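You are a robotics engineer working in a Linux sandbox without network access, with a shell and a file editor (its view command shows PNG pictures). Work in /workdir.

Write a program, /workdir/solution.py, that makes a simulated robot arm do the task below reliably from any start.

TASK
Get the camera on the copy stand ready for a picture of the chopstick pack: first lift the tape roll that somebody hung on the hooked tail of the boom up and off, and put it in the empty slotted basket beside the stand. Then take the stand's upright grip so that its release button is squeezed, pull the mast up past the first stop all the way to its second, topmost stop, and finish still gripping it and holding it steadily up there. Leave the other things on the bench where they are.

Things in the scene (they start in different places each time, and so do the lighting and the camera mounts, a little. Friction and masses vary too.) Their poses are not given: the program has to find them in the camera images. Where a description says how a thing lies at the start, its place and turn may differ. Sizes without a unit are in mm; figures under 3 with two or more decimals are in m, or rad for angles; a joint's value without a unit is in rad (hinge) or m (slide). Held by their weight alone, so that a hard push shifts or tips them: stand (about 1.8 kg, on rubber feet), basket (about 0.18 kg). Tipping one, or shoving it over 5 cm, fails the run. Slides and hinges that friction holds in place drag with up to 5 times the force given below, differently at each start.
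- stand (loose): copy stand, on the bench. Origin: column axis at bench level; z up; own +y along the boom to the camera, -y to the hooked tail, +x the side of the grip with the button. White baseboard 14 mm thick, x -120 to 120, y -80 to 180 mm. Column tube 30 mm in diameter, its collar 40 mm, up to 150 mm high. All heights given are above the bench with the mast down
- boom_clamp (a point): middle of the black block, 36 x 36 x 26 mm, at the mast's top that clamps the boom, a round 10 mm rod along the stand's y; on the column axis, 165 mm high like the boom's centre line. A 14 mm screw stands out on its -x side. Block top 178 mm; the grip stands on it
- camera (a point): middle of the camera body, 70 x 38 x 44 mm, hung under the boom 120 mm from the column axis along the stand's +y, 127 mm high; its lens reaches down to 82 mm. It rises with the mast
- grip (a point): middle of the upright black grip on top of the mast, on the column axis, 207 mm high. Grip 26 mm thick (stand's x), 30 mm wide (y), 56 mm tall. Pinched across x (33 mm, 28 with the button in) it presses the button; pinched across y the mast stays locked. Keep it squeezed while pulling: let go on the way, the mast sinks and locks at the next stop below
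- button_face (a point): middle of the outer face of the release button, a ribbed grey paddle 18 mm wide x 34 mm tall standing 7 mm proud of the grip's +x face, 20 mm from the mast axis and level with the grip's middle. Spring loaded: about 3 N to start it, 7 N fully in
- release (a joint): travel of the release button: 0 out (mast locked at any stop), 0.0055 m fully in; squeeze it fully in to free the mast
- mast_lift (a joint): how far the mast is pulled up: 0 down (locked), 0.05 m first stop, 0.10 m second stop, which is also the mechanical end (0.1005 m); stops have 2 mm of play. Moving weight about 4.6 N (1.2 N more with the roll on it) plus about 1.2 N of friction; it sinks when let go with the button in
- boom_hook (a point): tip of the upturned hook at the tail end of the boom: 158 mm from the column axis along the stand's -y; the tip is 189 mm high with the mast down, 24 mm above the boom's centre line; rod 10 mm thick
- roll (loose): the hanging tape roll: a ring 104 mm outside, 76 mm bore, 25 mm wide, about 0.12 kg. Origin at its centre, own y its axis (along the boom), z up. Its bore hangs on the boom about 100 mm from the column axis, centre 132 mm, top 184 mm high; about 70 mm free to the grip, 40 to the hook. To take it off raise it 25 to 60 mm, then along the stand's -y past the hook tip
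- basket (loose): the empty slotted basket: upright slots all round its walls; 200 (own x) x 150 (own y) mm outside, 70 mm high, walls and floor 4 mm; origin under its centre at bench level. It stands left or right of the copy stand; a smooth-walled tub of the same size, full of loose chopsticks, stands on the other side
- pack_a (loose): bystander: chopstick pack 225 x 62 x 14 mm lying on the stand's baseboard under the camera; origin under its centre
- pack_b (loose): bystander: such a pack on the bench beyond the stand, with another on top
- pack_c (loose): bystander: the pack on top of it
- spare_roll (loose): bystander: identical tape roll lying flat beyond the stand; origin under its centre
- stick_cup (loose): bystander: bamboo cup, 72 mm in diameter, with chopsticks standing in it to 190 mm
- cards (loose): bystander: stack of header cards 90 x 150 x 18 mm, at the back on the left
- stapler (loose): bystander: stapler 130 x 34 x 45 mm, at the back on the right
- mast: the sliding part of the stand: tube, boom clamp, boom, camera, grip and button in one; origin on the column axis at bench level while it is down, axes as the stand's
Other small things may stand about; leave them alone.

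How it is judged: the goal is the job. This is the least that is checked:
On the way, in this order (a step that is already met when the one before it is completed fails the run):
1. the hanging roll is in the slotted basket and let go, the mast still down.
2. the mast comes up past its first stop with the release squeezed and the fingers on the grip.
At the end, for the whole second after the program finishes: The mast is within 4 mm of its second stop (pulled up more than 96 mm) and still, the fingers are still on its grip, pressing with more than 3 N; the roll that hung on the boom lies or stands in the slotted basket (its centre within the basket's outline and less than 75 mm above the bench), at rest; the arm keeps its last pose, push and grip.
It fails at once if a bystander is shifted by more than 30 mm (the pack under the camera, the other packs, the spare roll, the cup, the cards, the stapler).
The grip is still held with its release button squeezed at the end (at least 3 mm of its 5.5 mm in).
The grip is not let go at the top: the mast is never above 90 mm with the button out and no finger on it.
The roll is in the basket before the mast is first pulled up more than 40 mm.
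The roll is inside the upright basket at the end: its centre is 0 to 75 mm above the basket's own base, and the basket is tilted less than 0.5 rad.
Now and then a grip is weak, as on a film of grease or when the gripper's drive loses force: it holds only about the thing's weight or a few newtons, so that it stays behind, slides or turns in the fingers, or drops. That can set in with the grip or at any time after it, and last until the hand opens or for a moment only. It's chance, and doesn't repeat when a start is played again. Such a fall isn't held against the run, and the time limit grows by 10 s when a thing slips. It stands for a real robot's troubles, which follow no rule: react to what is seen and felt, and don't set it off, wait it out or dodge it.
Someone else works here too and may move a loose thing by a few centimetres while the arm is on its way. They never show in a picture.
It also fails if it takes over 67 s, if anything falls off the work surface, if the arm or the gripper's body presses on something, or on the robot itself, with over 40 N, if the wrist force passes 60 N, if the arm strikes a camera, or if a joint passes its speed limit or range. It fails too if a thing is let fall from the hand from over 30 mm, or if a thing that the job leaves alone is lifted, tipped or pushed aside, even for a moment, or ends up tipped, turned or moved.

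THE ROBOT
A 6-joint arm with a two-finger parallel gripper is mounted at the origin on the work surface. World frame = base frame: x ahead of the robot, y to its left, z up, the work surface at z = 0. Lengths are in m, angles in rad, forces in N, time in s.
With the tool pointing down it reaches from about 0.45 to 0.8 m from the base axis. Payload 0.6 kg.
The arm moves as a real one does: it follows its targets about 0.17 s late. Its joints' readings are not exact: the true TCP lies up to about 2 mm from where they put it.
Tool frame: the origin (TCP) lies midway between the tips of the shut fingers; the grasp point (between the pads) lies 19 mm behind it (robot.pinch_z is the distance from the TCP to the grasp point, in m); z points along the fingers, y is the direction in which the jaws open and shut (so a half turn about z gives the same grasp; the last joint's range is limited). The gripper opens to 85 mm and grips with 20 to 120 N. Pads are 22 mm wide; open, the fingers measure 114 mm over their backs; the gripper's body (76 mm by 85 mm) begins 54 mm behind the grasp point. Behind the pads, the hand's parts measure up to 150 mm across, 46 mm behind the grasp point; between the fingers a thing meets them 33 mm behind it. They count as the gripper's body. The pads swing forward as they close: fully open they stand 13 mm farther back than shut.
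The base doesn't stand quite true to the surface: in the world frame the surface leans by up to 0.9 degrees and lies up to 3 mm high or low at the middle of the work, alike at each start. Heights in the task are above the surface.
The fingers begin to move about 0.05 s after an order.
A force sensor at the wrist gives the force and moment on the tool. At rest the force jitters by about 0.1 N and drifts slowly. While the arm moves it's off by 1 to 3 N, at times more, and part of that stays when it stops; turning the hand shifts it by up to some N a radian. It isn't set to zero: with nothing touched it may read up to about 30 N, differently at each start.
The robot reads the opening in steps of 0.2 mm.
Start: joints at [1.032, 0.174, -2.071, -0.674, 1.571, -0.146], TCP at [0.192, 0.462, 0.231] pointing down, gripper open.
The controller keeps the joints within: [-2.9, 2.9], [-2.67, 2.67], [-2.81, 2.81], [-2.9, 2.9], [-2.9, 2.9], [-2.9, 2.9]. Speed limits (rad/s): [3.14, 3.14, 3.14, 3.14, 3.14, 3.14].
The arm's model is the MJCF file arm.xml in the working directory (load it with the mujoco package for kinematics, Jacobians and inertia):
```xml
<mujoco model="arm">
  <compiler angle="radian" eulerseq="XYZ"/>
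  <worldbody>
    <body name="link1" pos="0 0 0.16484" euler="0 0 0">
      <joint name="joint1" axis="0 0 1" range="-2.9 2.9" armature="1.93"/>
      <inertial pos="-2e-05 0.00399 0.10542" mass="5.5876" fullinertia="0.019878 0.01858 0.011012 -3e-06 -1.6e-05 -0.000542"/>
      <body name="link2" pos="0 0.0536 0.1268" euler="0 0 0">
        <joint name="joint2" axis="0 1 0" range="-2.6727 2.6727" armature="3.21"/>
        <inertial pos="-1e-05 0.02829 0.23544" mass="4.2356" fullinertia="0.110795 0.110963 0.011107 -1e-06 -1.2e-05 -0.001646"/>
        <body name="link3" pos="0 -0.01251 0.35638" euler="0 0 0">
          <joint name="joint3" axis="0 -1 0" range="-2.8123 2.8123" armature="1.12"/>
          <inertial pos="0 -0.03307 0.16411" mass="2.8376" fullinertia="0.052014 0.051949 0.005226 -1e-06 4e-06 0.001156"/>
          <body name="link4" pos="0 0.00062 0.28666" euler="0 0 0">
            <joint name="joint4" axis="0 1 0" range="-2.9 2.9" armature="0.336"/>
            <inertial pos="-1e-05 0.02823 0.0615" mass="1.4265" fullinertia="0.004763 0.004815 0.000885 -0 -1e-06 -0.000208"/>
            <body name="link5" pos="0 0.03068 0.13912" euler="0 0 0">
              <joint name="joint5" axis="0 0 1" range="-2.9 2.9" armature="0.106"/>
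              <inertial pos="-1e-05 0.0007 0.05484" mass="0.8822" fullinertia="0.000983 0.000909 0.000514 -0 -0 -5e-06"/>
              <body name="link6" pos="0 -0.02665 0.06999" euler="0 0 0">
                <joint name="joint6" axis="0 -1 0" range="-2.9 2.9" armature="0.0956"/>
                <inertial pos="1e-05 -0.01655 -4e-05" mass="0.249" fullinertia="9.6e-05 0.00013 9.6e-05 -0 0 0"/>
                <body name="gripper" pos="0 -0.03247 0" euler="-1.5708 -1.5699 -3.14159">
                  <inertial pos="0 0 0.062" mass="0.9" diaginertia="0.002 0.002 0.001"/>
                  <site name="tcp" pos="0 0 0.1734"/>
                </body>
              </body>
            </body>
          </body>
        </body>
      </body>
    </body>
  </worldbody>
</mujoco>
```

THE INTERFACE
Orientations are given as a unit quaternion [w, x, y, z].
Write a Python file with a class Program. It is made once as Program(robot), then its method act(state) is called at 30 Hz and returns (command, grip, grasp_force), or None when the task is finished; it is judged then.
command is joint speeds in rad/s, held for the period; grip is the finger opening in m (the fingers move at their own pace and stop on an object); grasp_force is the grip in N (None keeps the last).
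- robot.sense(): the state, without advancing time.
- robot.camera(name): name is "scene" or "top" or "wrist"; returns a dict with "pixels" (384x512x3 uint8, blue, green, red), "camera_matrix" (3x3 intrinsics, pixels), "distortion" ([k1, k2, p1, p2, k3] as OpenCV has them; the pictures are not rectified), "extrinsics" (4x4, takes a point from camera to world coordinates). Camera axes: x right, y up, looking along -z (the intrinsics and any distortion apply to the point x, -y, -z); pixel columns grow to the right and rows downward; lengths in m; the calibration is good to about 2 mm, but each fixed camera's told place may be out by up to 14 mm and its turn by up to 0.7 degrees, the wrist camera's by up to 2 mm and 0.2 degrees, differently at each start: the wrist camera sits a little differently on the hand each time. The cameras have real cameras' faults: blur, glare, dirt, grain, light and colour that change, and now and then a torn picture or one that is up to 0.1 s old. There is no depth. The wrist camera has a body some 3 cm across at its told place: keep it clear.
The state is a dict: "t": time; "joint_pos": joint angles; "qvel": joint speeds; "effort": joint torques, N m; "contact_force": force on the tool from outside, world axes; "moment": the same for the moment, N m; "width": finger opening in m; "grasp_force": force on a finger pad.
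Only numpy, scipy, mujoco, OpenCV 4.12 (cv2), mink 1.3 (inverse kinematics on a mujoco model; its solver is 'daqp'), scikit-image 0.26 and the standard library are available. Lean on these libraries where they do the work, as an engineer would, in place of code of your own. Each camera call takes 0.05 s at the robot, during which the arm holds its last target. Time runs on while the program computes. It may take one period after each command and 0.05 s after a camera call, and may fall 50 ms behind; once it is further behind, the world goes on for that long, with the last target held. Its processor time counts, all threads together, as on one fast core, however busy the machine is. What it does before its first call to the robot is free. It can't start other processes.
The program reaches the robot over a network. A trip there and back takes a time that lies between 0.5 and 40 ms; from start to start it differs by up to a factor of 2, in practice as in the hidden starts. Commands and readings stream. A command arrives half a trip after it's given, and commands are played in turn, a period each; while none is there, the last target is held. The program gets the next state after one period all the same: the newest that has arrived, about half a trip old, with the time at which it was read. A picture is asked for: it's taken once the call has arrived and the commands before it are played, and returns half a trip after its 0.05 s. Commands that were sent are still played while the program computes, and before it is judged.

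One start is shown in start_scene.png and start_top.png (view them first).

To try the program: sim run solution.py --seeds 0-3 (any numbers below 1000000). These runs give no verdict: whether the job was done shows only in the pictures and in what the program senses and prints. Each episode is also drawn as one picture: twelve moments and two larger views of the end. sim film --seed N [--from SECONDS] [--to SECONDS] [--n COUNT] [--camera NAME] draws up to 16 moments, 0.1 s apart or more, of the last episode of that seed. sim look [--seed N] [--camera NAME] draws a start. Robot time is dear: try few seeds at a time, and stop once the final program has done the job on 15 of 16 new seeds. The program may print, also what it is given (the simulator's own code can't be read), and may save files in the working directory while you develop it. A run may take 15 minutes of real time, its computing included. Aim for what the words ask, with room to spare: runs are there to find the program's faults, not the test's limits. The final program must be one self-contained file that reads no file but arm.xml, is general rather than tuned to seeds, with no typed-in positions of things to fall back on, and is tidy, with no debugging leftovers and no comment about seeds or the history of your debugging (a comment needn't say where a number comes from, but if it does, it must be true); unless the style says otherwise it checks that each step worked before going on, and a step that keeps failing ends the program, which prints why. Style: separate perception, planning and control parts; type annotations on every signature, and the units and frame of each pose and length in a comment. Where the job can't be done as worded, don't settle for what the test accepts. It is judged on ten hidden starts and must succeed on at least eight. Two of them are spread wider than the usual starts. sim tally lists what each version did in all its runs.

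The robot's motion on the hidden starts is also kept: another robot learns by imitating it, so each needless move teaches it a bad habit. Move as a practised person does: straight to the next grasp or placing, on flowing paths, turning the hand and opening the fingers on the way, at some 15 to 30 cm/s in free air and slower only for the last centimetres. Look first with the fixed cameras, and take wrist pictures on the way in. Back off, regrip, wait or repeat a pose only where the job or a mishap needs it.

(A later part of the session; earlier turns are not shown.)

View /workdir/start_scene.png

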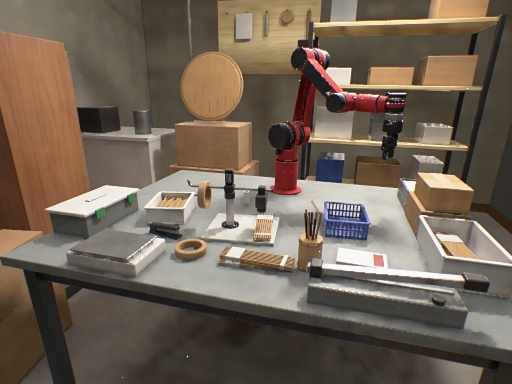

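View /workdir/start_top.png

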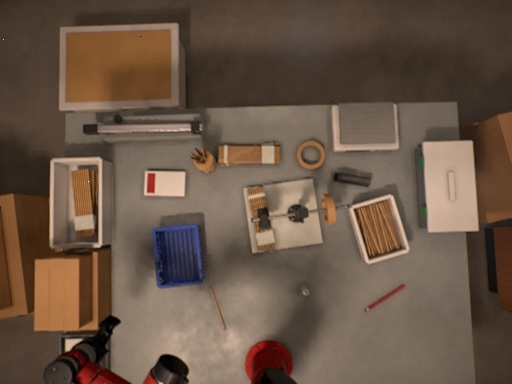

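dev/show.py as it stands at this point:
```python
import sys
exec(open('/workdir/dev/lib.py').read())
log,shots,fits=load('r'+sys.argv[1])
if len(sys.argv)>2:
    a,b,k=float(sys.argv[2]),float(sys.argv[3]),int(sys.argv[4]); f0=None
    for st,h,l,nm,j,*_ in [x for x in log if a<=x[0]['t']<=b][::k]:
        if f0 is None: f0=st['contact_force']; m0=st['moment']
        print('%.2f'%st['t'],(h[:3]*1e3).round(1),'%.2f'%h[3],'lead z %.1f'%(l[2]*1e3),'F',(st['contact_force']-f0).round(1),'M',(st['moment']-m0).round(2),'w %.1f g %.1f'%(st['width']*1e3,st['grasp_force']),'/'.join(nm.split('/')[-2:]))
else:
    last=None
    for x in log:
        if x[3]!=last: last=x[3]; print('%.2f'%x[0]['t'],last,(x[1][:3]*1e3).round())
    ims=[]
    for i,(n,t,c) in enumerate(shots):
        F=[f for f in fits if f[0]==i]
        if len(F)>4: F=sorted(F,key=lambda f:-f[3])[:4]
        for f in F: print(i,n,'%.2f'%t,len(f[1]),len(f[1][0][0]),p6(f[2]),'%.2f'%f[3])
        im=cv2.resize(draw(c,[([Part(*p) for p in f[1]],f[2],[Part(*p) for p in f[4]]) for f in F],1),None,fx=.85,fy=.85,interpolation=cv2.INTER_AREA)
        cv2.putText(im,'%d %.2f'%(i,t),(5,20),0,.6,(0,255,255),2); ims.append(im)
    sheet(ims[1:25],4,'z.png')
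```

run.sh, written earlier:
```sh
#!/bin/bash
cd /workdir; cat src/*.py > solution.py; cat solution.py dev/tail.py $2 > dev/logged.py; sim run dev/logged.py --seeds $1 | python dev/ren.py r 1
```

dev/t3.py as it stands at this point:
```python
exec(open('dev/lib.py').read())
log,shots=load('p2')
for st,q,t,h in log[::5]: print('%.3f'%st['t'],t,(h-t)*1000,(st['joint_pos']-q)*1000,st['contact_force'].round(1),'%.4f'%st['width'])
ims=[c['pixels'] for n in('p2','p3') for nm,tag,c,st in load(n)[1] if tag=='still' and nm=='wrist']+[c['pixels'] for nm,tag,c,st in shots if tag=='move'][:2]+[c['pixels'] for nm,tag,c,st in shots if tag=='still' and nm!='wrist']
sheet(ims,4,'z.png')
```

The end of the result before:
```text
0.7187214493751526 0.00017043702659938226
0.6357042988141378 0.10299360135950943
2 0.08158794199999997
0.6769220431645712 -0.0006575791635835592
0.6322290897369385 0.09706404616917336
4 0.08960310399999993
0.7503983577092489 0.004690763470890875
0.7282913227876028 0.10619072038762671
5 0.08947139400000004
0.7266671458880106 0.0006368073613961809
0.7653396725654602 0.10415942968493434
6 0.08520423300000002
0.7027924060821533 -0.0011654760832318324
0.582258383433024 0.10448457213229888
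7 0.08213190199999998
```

```bash
cd /workdir; cat > dev/inj.sh <<'E'
#!/bin/bash
# seed, condition, opening, duration (s; ends earlier when the program opens the hand)
cat > /workdir/dev/inj.py <<EOF
    _t0=None; _done=False
    def _inject(s,c,st,names):
        p=relative(s.scene.stand,s.arm.tool)[:3,3]
        if s._t0 is None and c[1]==0 and ($2): s._t0=st['t']; print('inject',s._t0)
        if s._t0 is not None and not s._done:
            if c[1]>0 or st['t']>s._t0+$4: s._done=True
            else: return c[0],$3,c[2]
        return c
EOF
/workdir/dev/run.sh $1-$1 dev/inj.py | grep -v "^1 run"
E
chmod +x dev/inj.sh
dev/inj.sh 9 "names[-2:]==['unhook_roll','watchful_tick']" 0.027 9
dev/inj.sh 8 "'set_roll_down' in names and p[1]<-0.21" 0.035 0.3
dev/inj.sh 13 "'set_roll_down' in names and p[1]>-0.12 and p[2]>.25" 0.035 0.3
dev/inj.sh 11 "'pull_to_top_stop' in names and p[2]>.255" 0.0335 9; python dev/show.py 13
```

View /workdir/pics/z.png

```text
seed 9: ran (14.22 s)
  peaks (forces smoothed over 0.04 s; joint_speed as a share of its limit): {'wrist_N': 5.19, 'joint_speed': 0.32}; upsets: ['basket was moved 22 mm at 10.7 s']
  printed:
    inject 4.2167
    At 4.8 s the roll slid in the fingers; trying again.
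    Traceback (most recent call last):
      File "/workdir/dev/logged.py", line 1273, in act
        try: c=super().act(st)
               ~~~~~~~~~~~^^^^
      File "/workdir/dev/logged.py", line 959, in act
        next(self.steps)
        ~~~~^^^^^^^^^^^^
      File "/workdir/dev/logged.py", line 970, in job
        yield from self.persist(self.stow_roll, self.recover_roll)
      File "/workdir/dev/logged.py", line 980, in persist
        yield from step()
      File "/workdir/dev/logged.py", line 1101, in stow_roll
        yield from self.set_roll_down()
      File "/workdir/dev/logged.py", line 1162, in set_roll_down
        if not self.look(scene.see_stowed_roll):
                         ^^^^^^^^^^^^^^^^^^^^^
    AttributeError: 'Scene' object has no attribute 'see_stowed_roll'. Did you mean: 'see_loose_roll'?
    
seed 9 drawn, picture: /workdir/pics/film_26_9.png
seed 8: ran (15.91 s, 0.12 s of it while the program computed)
  peaks (forces smoothed over 0.04 s; joint_speed as a share of its limit): {'wrist_N': 5.6, 'joint_speed': 0.44}; upsets: ['basket was moved 16 mm at 9.6 s']
  printed:
    inject 5.7167
    At 6.3 s the roll slipped out of the fingers; trying again.
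    Traceback (most recent call last):
      File "/workdir/dev/logged.py", line 1273, in act
        try: c=super().act(st)
               ~~~~~~~~~~~^^^^
      File "/workdir/dev/logged.py", line 959, in act
        next(self.steps)
        ~~~~^^^^^^^^^^^^
      File "/workdir/dev/logged.py", line 970, in job
        yield from self.persist(self.stow_roll, self.recover_roll)
      File "/workdir/dev/logged.py", line 980, in persist
        yield from step()
      File "/workdir/dev/logged.py", line 1101, in stow_roll
        yield from self.set_roll_down()
      File "/workdir/dev/logged.py", line 1162, in set_roll_down
        if not self.look(scene.see_stowed_roll):
                         ^^^^^^^^^^^^^^^^^^^^^
    AttributeError: 'Scene' object has no attribute 'see_stowed_roll'. Did you mean: 'see_loose_roll'?
    
seed 8 drawn, picture: /workdir/pics/film_27_8.png
seed 13: ran (30.1 s, 4.56 s of it while the program computed)
  peaks (forces smoothed over 0.04 s; joint_speed as a share of its limit): {'wrist_N': 43.89, 'joint_speed': 0.49}; upsets: ['basket was moved 32 mm at 28.1 s']
  printed:
    inject 6.3
    At 6.9 s the roll slipped out of the fingers; trying again.
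    At 16.7 s the hand ran into something; trying again.
    At 22.0 s the fingers got no firm hold of the roll; trying again.
    Giving up: the hand ran into something.
seed 13 drawn, picture: /workdir/pics/film_28_13.png
seed 11: ran (9.34 s)
  peaks (forces smoothed over 0.04 s; joint_speed as a share of its limit): {'wrist_N': 4.33, 'joint_speed': 0.46}
  printed:
    Traceback (most recent call last):
      File "/workdir/dev/logged.py", line 1273, in act
        try: c=super().act(st)
               ~~~~~~~~~~~^^^^
      File "/workdir/dev/logged.py", line 959, in act
        next(self.steps)
        ~~~~^^^^^^^^^^^^
      File "/workdir/dev/logged.py", line 970, in job
        yield from self.persist(self.stow_roll, self.recover_roll)
      File "/workdir/dev/logged.py", line 980, in persist
        yield from step()
      File "/workdir/dev/logged.py", line 1101, in stow_roll
        yield from self.set_roll_down()
      File "/workdir/dev/logged.py", line 1162, in set_roll_down
        if not self.look(scene.see_stowed_roll):
                         ^^^^^^^^^^^^^^^^^^^^^
    AttributeError: 'Scene' object has no attribute 'see_stowed_roll'. Did you mean: 'see_loose_roll'?
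    
seed 11 drawn, picture: /workdir/pics/film_29_11.png
0.12 persist/stow_roll/unhook_roll/approach/watchful_tick [189. 457. 226.]
3.00 persist/stow_roll/unhook_roll/grip_roll/finish_path/watchful_tick [473. -63. 219.]
3.70 persist/stow_roll/unhook_roll/grip_roll/close_fingers [473. -62. 153.]
4.07 persist/stow_roll/unhook_roll/watchful_tick [474. -61. 148.]
5.30 persist/stow_roll/set_roll_down/approach/watchful_tick [ 472. -122.  190.]
6.90 persist/recover_roll/open_fingers [428.  78. 341.]
7.23 persist/recover_roll/wait [428.  80. 340.]
7.73 persist/recover_roll/finish_path/watchful_tick [428.  78. 341.]
13.93 persist/stow_roll/pick_up_roll/approach/watchful_tick [350. 279. 320.]
16.26 persist/stow_roll/pick_up_roll/approach/watchful_tick/wait [521. 192. 172.]
16.66 persist/recover_roll/wait [518. 192. 176.]
17.16 persist/recover_roll/finish_path/watchful_tick [518. 192. 177.]
18.12 persist/stow_roll/pick_up_roll/approach/watchful_tick [517. 193. 316.]
20.38 persist/stow_roll/pick_up_roll/grip_roll/finish_path/watchful_tick [697.  98. 145.]
20.98 persist/stow_roll/pick_up_roll/grip_roll/close_fingers [701.  97.  93.]
21.98 persist/recover_roll/open_fingers [701.  97.  86.]
22.32 persist/recover_roll/wait [701.  97.  85.]
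22.82 persist/recover_roll/finish_path/watchful_tick [701.  97.  85.]
24.52 persist/stow_roll/pick_up_roll/approach/watchful_tick [695.  96. 321.]
27.12 persist/stow_roll/pick_up_roll/grip_roll/finish_path/watchful_tick [549. 173. 160.]
28.19 persist/stow_roll/pick_up_roll/grip_roll/finish_path/watchful_tick/wait [548. 200. 139.]
28.59  [546. 200. 144.]
2 top 0.12 1 72 [515.1 -53.3 131.4  -0.    0.   -0.5] 1.00
2 top 0.12 1 12 [410.3 394.7   0.7   0.    0.   -1.8] 1.00
2 top 0.12 13 4 [517.2  43.8  -0.5  -0.   -0.   -1.1] 0.94
2 top 0.12 1 48 [744.9 230.2  -0.1  -0.   -0.    0.5] 0.82
3 wrist 2.20 13 4 [504.9  34.1  -0.8  -0.1  -0.4  -1.4] 0.82
3 wrist 2.20 1 72 [502.5 -64.7 129.1  -0.1  -0.2  -2.2] 0.83
4 wrist 3.00 13 4 [505.3  35.2   0.1  -0.5  -0.1  -1.4] 0.78
4 wrist 3.00 1 72 [502.1 -61.2 130.6  -0.5  -0.4  -1.3] 0.89
5 wrist 4.70 1 72 [501.4 -64.4 161.1  -0.1  -0.3  -0.9] 0.94
6 wrist 8.30 1 72 [ 629.1  185.2   50.4  -24.8   10.4 -102.2] 0.95
6 wrist 8.30 1 12 [ 468.6 -411.7   -0.6    0.     0.    -7. ] 0.94
6 wrist 8.30 1 12 [400.7 387.5   3.8   0.1   0.   -1.3] 0.90
6 wrist 8.30 13 4 [504.6  34.4  -1.3  -0.   -0.5  -1.2] 0.85
7 top 8.30 1 72 [276.1 197.   52.5  -3.8 -17.8 173.7] 0.76
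7 top 8.30 1 72 [274.3 196.8  54.6  -0.8 -17.9  -5. ] 0.72
7 top 8.30 1 72 [183.4 611.   52.1  21.5  14.5 123.9] 0.72
7 top 8.30 1 72 [295.6  83.9  50.3  -0.3 -12.9  -2.4] 0.65
8 wrist 10.74 1 72 [ 712.1  104.4   51.5  -30.4    7.5 -100.3] 1.00
8 wrist 10.74 1 12 [ 468.6 -411.7   -0.6    0.     0.    -7. ] 0.94
8 wrist 10.74 1 72 [570.4 174.2  54.8 -21.3   6.5 -90.3] 0.88
8 wrist 10.74 13 4 [506.   35.5  -1.   -0.2  -0.5  -1.4] 0.87
9 top 10.74 1 72 [ 316.2 -192.9   56.9   -5.5   10.1   27.2] 0.72
9 top 10.74 1 72 [ 229.3 -228.    52.3    8.4   17.5  154.5] 0.69
9 top 10.74 1 72 [ 312.6 -191.4   54.6   -3.6   11.    23.5] 0.68
9 top 10.74 1 72 [ 367.9 -184.    51.6    3.6    9.   158.4] 0.68
10 wrist 13.93 1 12 [ 468.6 -411.7   -0.6    0.     0.    -7. ] 0.94
10 wrist 13.93 1 12 [399.2 383.3   5.7   0.1  -0.   -1.3] 0.89
10 wrist 13.93 13 4 [503.9  33.1  -0.8  -0.4  -0.5  -1.1] 0.82
10 wrist 13.93 1 72 [203.  203.4  50.1  -2.3   9.6  14.3] 0.72
11 wrist 15.49 1 72 [521.2 190.9  93.   -0.8   3.9   2.4] 0.71
12 wrist 16.06 1 72 [541.5 180.2  77.9  -0.6  -0.4  -5.9] 0.61
13 wrist 16.16 1 72 [541.6 180.1  73.2  -0.7  -2.6  -2.3] 0.64
14 wrist 18.12 1 12 [397.2 386.9   1.4   0.1  -0.   -1.2] 0.97
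14 wrist 18.12 1 12 [ 468.6 -411.7   -0.6    0.     0.    -7. ] 0.94
14 wrist 18.12 1 72 [733.1 226.4  51.2  24.8 -14.2  52.7] 0.92
14 wrist 18.12 1 72 [736.3 213.8  49.9   0.  -28.8  -3.5] 0.88
15 wrist 19.72 1 72 [706.1  97.3  61.8 -12.7   0.2  90.2] 0.55
16 wrist 20.28 1 72 [707.8  94.3  51.2  -9.3   0.2  89.9] 0.50
17 wrist 20.38 1 72 [708.3  93.9  46.6 -10.3   0.2  90.3] 0.48
18 wrist 24.52 1 72 [ 775.8 -174.2    6.4   -0.   -57.3    0. ] 1.00
18 wrist 24.52 1 72 [723.8 391.7  46.7   1.8 -24.8   2.1] 0.97
18 wrist 24.52 1 12 [ 468.6 -411.7   -0.6    0.     0.    -7. ] 0.94
18 wrist 24.52 13 4 [503.7  35.7   0.6  -0.3  -0.8  -0.9] 0.93
19 wrist 26.16 1 72 [550.2 165.5  72.8  -5.1  19.4   7. ] 0.65
20 wrist 26.82 1 72 [545.1 192.6  78.   -4.5  10.3   3. ] 0.64
21 wrist 26.93 1 72 [545.4 194.8  79.8  -4.5  11.2   2.9] 0.64
22 wrist 27.12 1 72 [545.5 196.1  82.7  -4.5   9.6   2.2] 0.64
```

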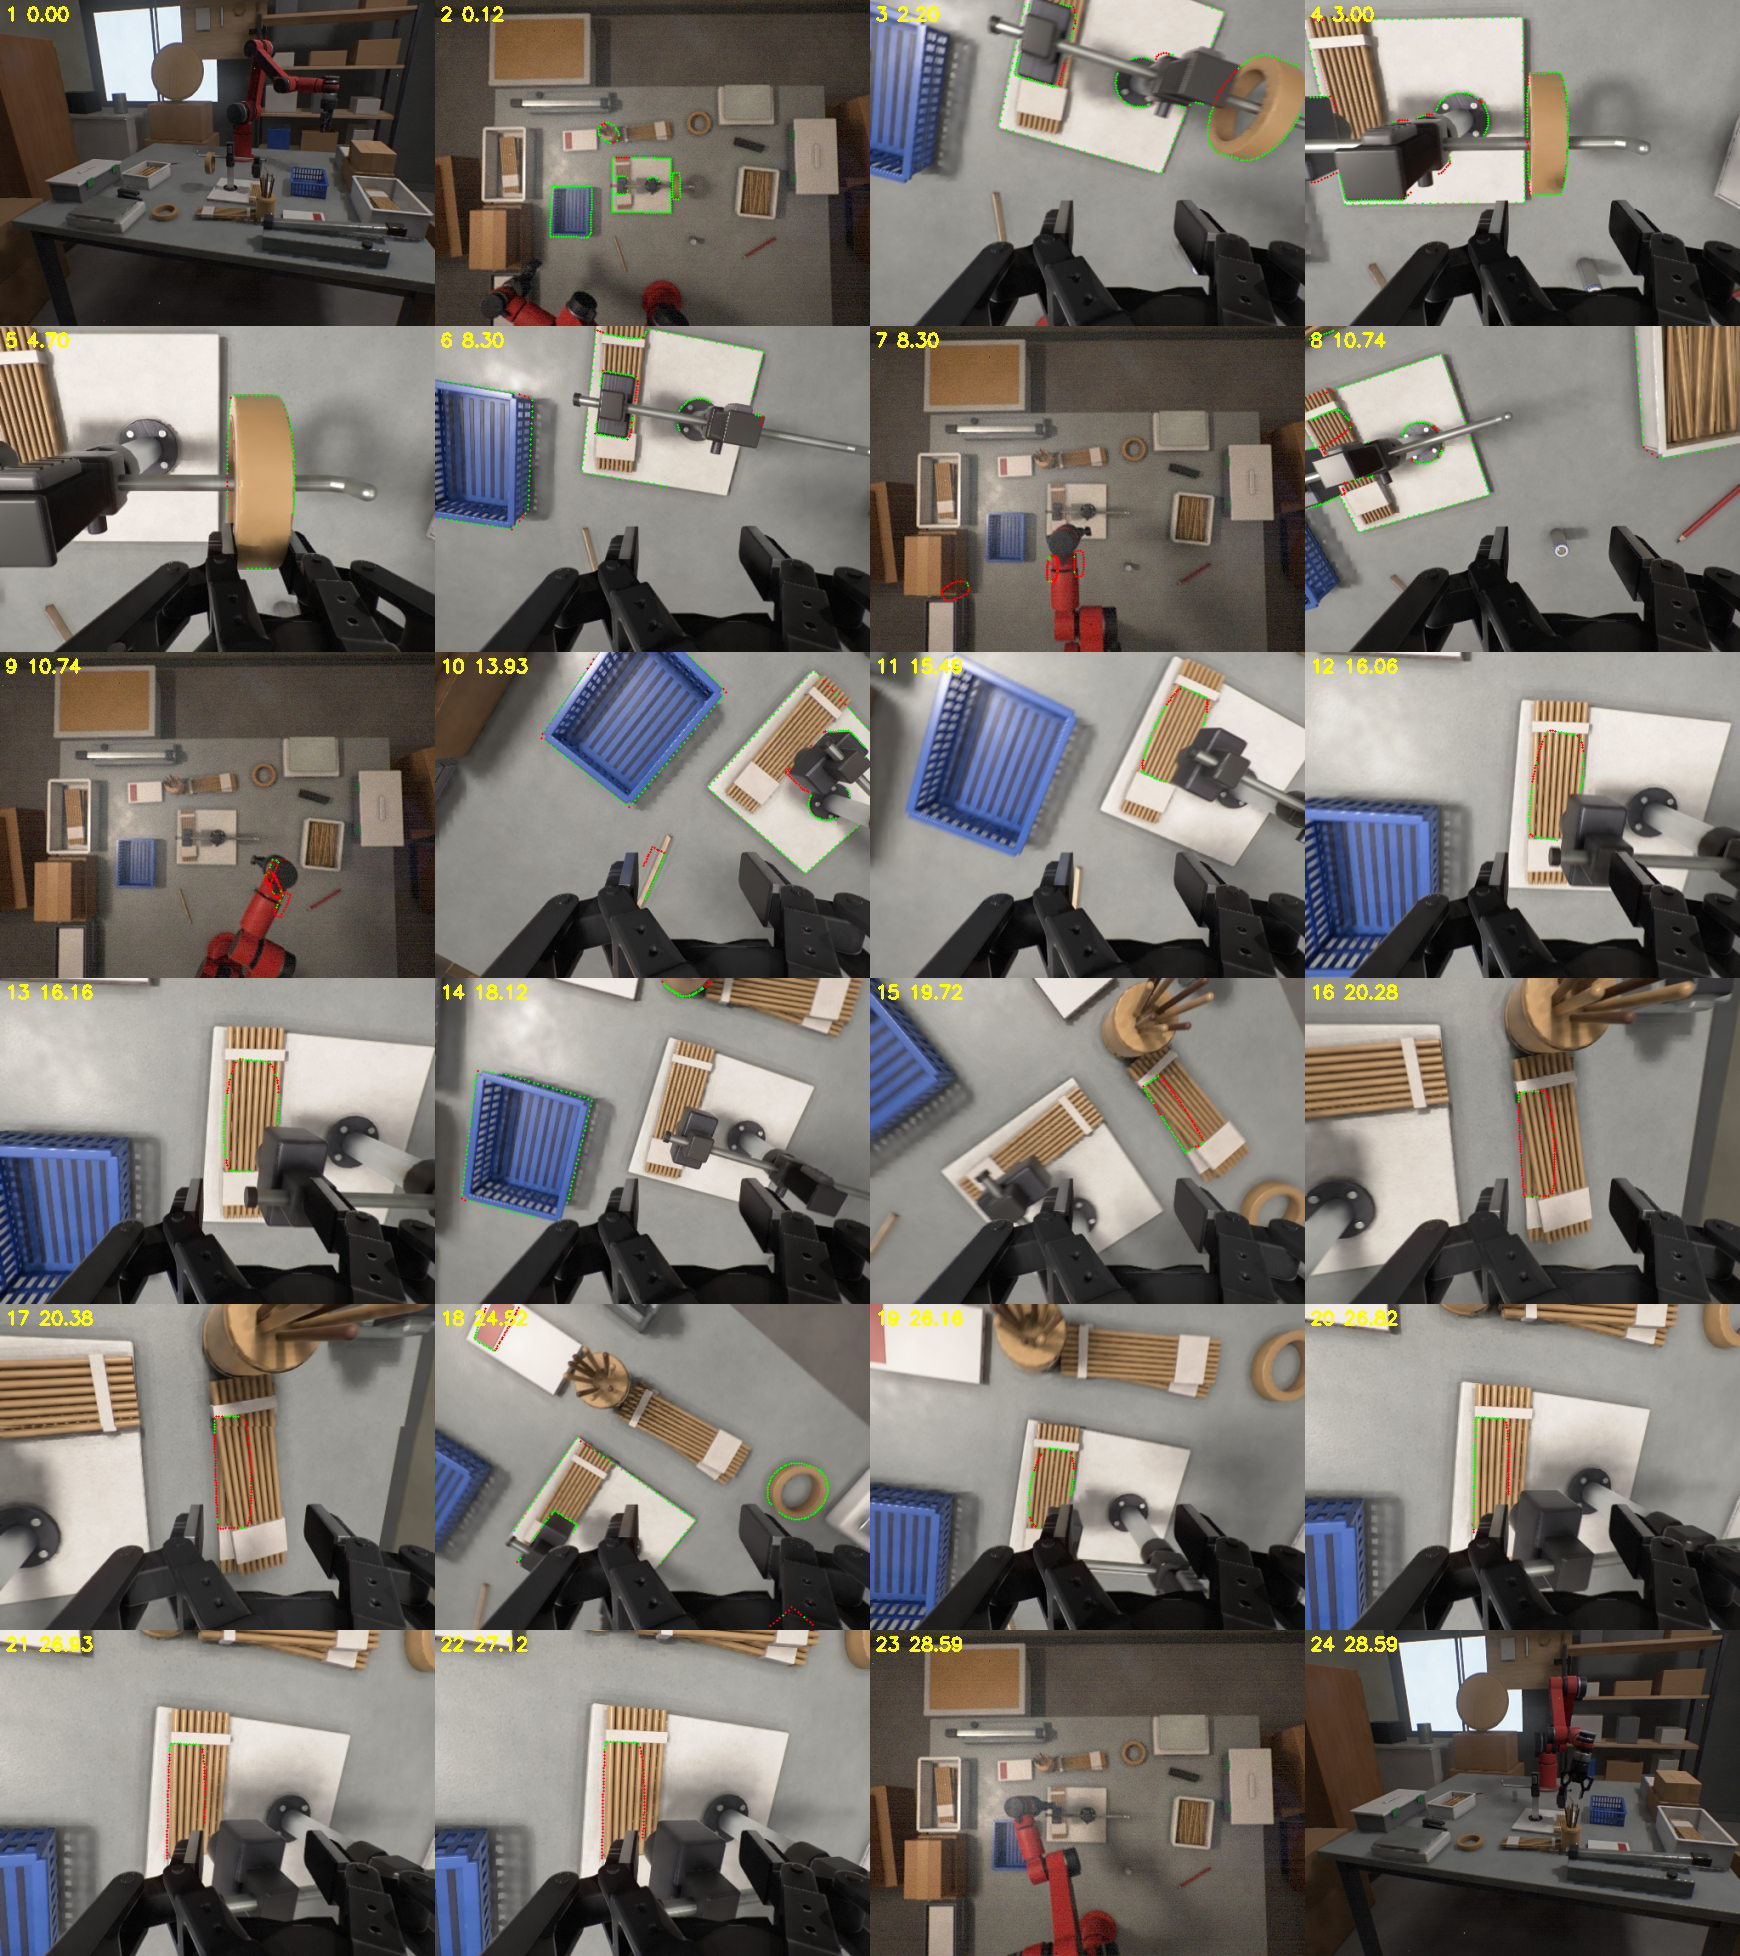

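```bash
cd /workdir; sim film --seed 13 --from 6.3 --to 8.5 --n 12 --camera scene | tee /tmp/o; cp $(grep -o '/workdir/pics/[^ ]*png' /tmp/o) pics/f.png; python dev/show.py 8
```

View /workdir/pics/f.png

View /workdir/pics/z.png

```text
picture: /workdir/pics/part_0_13.png
0.12 persist/stow_roll/unhook_roll/approach/watchful_tick [189. 457. 226.]
3.15 persist/stow_roll/unhook_roll/grip_roll/finish_path/watchful_tick [494. -67. 205.]
3.78 persist/stow_roll/unhook_roll/grip_roll/close_fingers [496. -63. 156.]
4.15 persist/stow_roll/unhook_roll/watchful_tick [497. -63. 149.]
5.32 persist/stow_roll/set_roll_down/approach/watchful_tick [ 509. -113.  191.]
6.32 persist/recover_roll/open_fingers [ 494. -323.  193.]
6.65 persist/recover_roll/wait [ 494. -325.  193.]
7.15 persist/recover_roll/finish_path/watchful_tick [ 494. -323.  193.]
8.08 persist/stow_roll/pick_up_roll/approach/watchful_tick [ 494. -323.  317.]
9.56 persist/stow_roll/pick_up_roll/grip_roll/finish_path/watchful_tick [ 547. -285.   86.]
10.19 persist/stow_roll/pick_up_roll/grip_roll/close_fingers [ 546. -283.   13.]
10.53 persist/stow_roll/pick_up_roll [ 547. -284.    8.]
11.16 persist/stow_roll/set_roll_down/approach/watchful_tick [ 547. -283.   51.]
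12.45 persist/stow_roll/set_roll_down/watchful_tick [ 534. -441.  117.]
13.18 persist/stow_roll/set_roll_down/lower_until_contact [ 520. -459.   25.]
13.64 persist/stow_roll/set_roll_down/open_fingers [ 521. -460.   14.]
13.84 persist/stow_roll/set_roll_down/watchful_tick [ 521. -460.   13.]
14.41  [ 520. -456.   77.]
2 top 0.12 1 72 [524.8 -64.1 131.7  -0.1   0.3  15. ] 1.00
2 top 0.12 1 48 [752.6 252.5   0.1   0.    0.    0.4] 1.00
2 top 0.12 13 4 [499.   35.4  -0.2  -0.   -0.   14.7] 0.93
2 top 0.12 1 12 [ 502.2 -463.3    1.2    0.    -0.    -1. ] 0.86
3 wrist 2.22 13 4 [497.1  43.   -2.5   0.2  -0.5  14.9] 0.80
3 wrist 2.22 1 72 [523.1 -59.3 126.9  -0.1   0.5  14.9] 0.92
4 wrist 3.05 13 4 [497.5  45.    0.3  -0.3  -0.2  14.7] 0.83
4 wrist 3.05 1 72 [523.1 -55.  130.3  -0.4   0.2  15.6] 0.82
5 wrist 3.15 13 4 [497.6  44.9   0.3  -0.4  -0.1  14.7] 0.85
5 wrist 3.15 1 72 [523.  -54.8 130.6  -0.4  -0.1  15.4] 0.82
6 wrist 4.78 1 72 [523.5 -56.9 161.3  -0.3   0.3  15.2] 0.86
7 wrist 6.08 1 72 [ 524.1 -269.4  170.6   -0.3   -0.1    8.2] 0.00
7 wrist 6.08 1 72 [ 508.1 -271.7  158.    -0.2   -0.2    8.2] 0.02
7 wrist 6.08 1 72 [ 505.1 -272.   139.8   -0.2   -0.2    8.2] 0.07
7 wrist 6.08 1 12 [ 501.9 -454.2    1.3    0.    -0.    -1.4] 0.87
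8 wrist 8.08 1 72 [ 530.3 -324.7   13.4    0.   -57.2   -0. ] 1.00
8 wrist 8.08 1 72 [ 766.8 -162.1   11.8   -0.   -57.3    0. ] 1.00
8 wrist 8.08 1 72 [ 530.7 -325.    15.9   -0.1  -56.7    0.1] 1.00
8 wrist 8.08 1 72 [ 752.5 -180.    54.4    0.4  -56.1   -0.4] 1.00
9 wrist 9.07 1 72 [ 530.3 -324.5   10.4    0.   -57.1   -0.1] 0.99
10 wrist 9.56 1 72 [ 529.4 -324.6    8.7   -0.1  -57.3   -0.1] 0.89
11 wrist 11.19 1 72 [ 528.3 -323.3   58.7   -0.1  -57.3   -0.1] 0.94
12 wrist 11.28 1 72 [ 528.4 -323.3   71.9   -0.2  -57.3   -0.1] 0.96
13 wrist 12.45 1 72 [ 489.5 -444.   113.9  -51.3  -25.5  -63.6] 0.93
13 wrist 12.45 1 12 [ 491.  -456.7   -2.3   -0.1    0.    -1.6] 0.93
```

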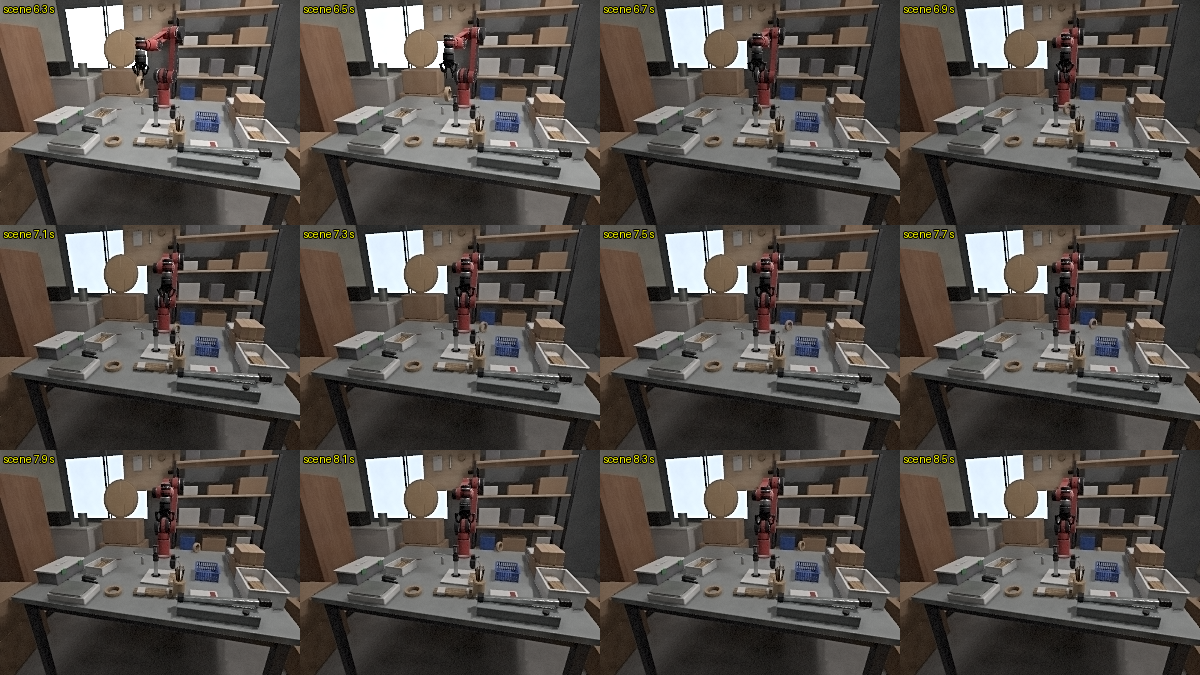

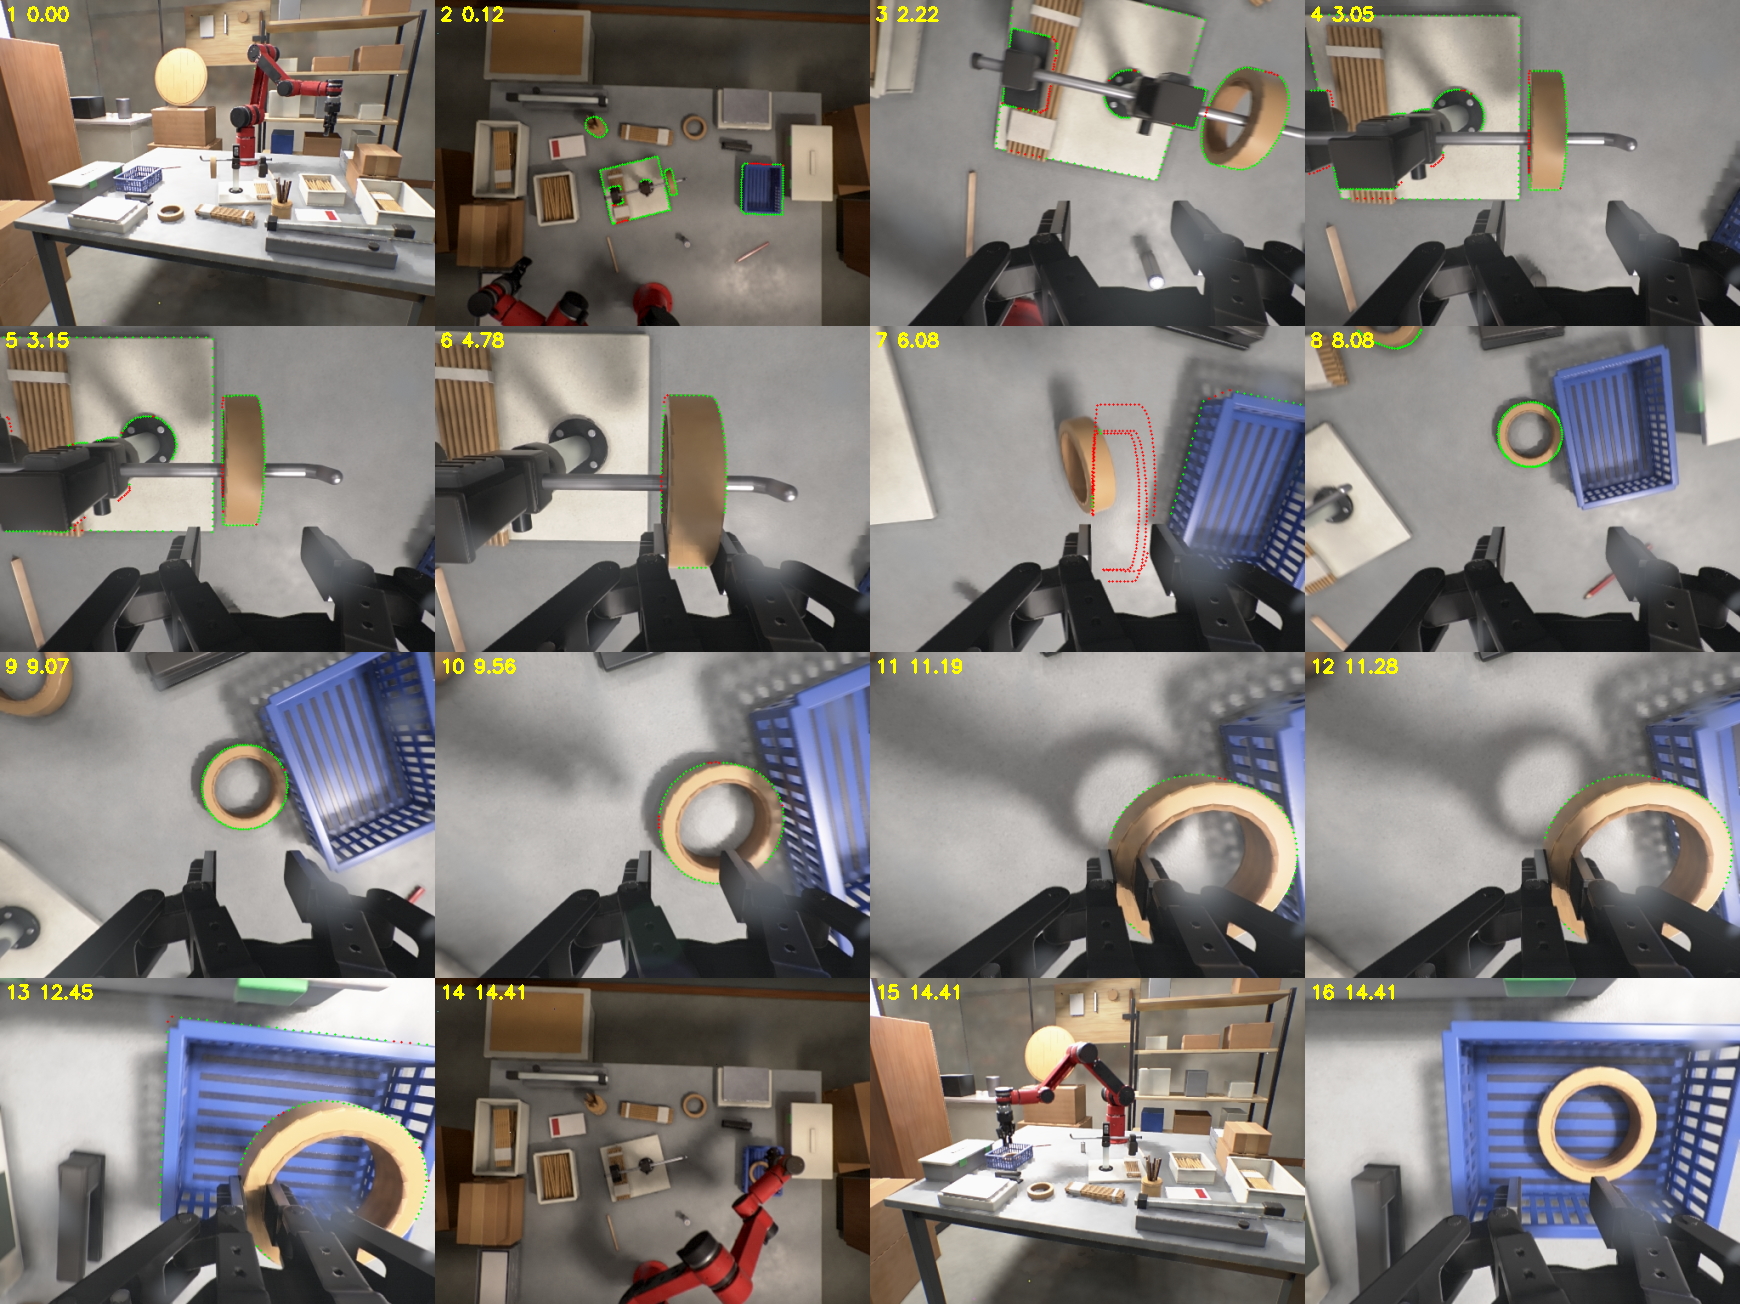

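```bash
cd /workdir; cp data/r13.pkl data/rlost13.pkl; cp data/r8.pkl data/rdrop8.pkl; cat > dev/t7.py <<'E'
exec(open('dev/lib.py').read())
def rough(v,pose):
    w=v.project(transform(pose,cylinder(.045,(0.,),axis=1)))
    p=v.read(BRIGHT,w[:,None]+grid((-2,0,2),(-2,0,2))); return np.quantile(p.std(1)/p.mean(1),.3)
for n in ('rlost13','rdrop8','r4','r5','r6','r7','r9','r11'):
    log,shots,fits=load(n); out=[]
    V={}
    for f in fits:
        if len(f[1][0][0])==72 and shots[f[0]][0]=='wrist' and f[3]>.55:
            if f[0] not in V: V[f[0]]=View(shots[f[0]][2],7)
            v=V[f[0]]
            if is_roll(v,f[2]): out.append('%d:%.2f/%.3f'%(f[0],f[3],rough(v,f[2])))
    print(n,' '.join(out))
E
python dev/t7.py
```

```text
rlost13 10:0.62/0.127 10:0.71/0.125 10:0.65/0.133 10:0.70/0.125 10:0.56/0.131 10:0.60/0.120 11:0.71/0.111 12:0.61/0.222 13:0.64/0.224 14:0.68/0.181 14:0.69/0.174 14:0.58/0.180 14:0.71/0.162 14:0.81/0.171 14:0.58/0.181 14:0.63/0.172 14:0.60/0.161 14:0.57/0.168 18:1.00/0.048 18:0.60/0.051 18:0.61/0.123 18:0.65/0.103 18:0.71/0.096 18:0.86/0.057 18:0.75/0.061 18:0.90/0.043 18:0.64/0.020 18:0.61/0.046 18:0.76/0.060 18:0.69/0.093 18:0.56/0.049 19:0.65/0.177 20:0.64/0.159 21:0.64/0.243 22:0.64/0.148
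rdrop8 8:1.00/0.023 8:1.00/0.023 9:0.99/0.007 10:0.89/0.029 11:0.94/0.036 12:0.96/0.020 13:0.93/0.014
r4 9:0.90/0.008
r5 8:1.00/0.009
r6 9:0.91/0.006
r7 8:0.95/0.006
r9 
r11
```

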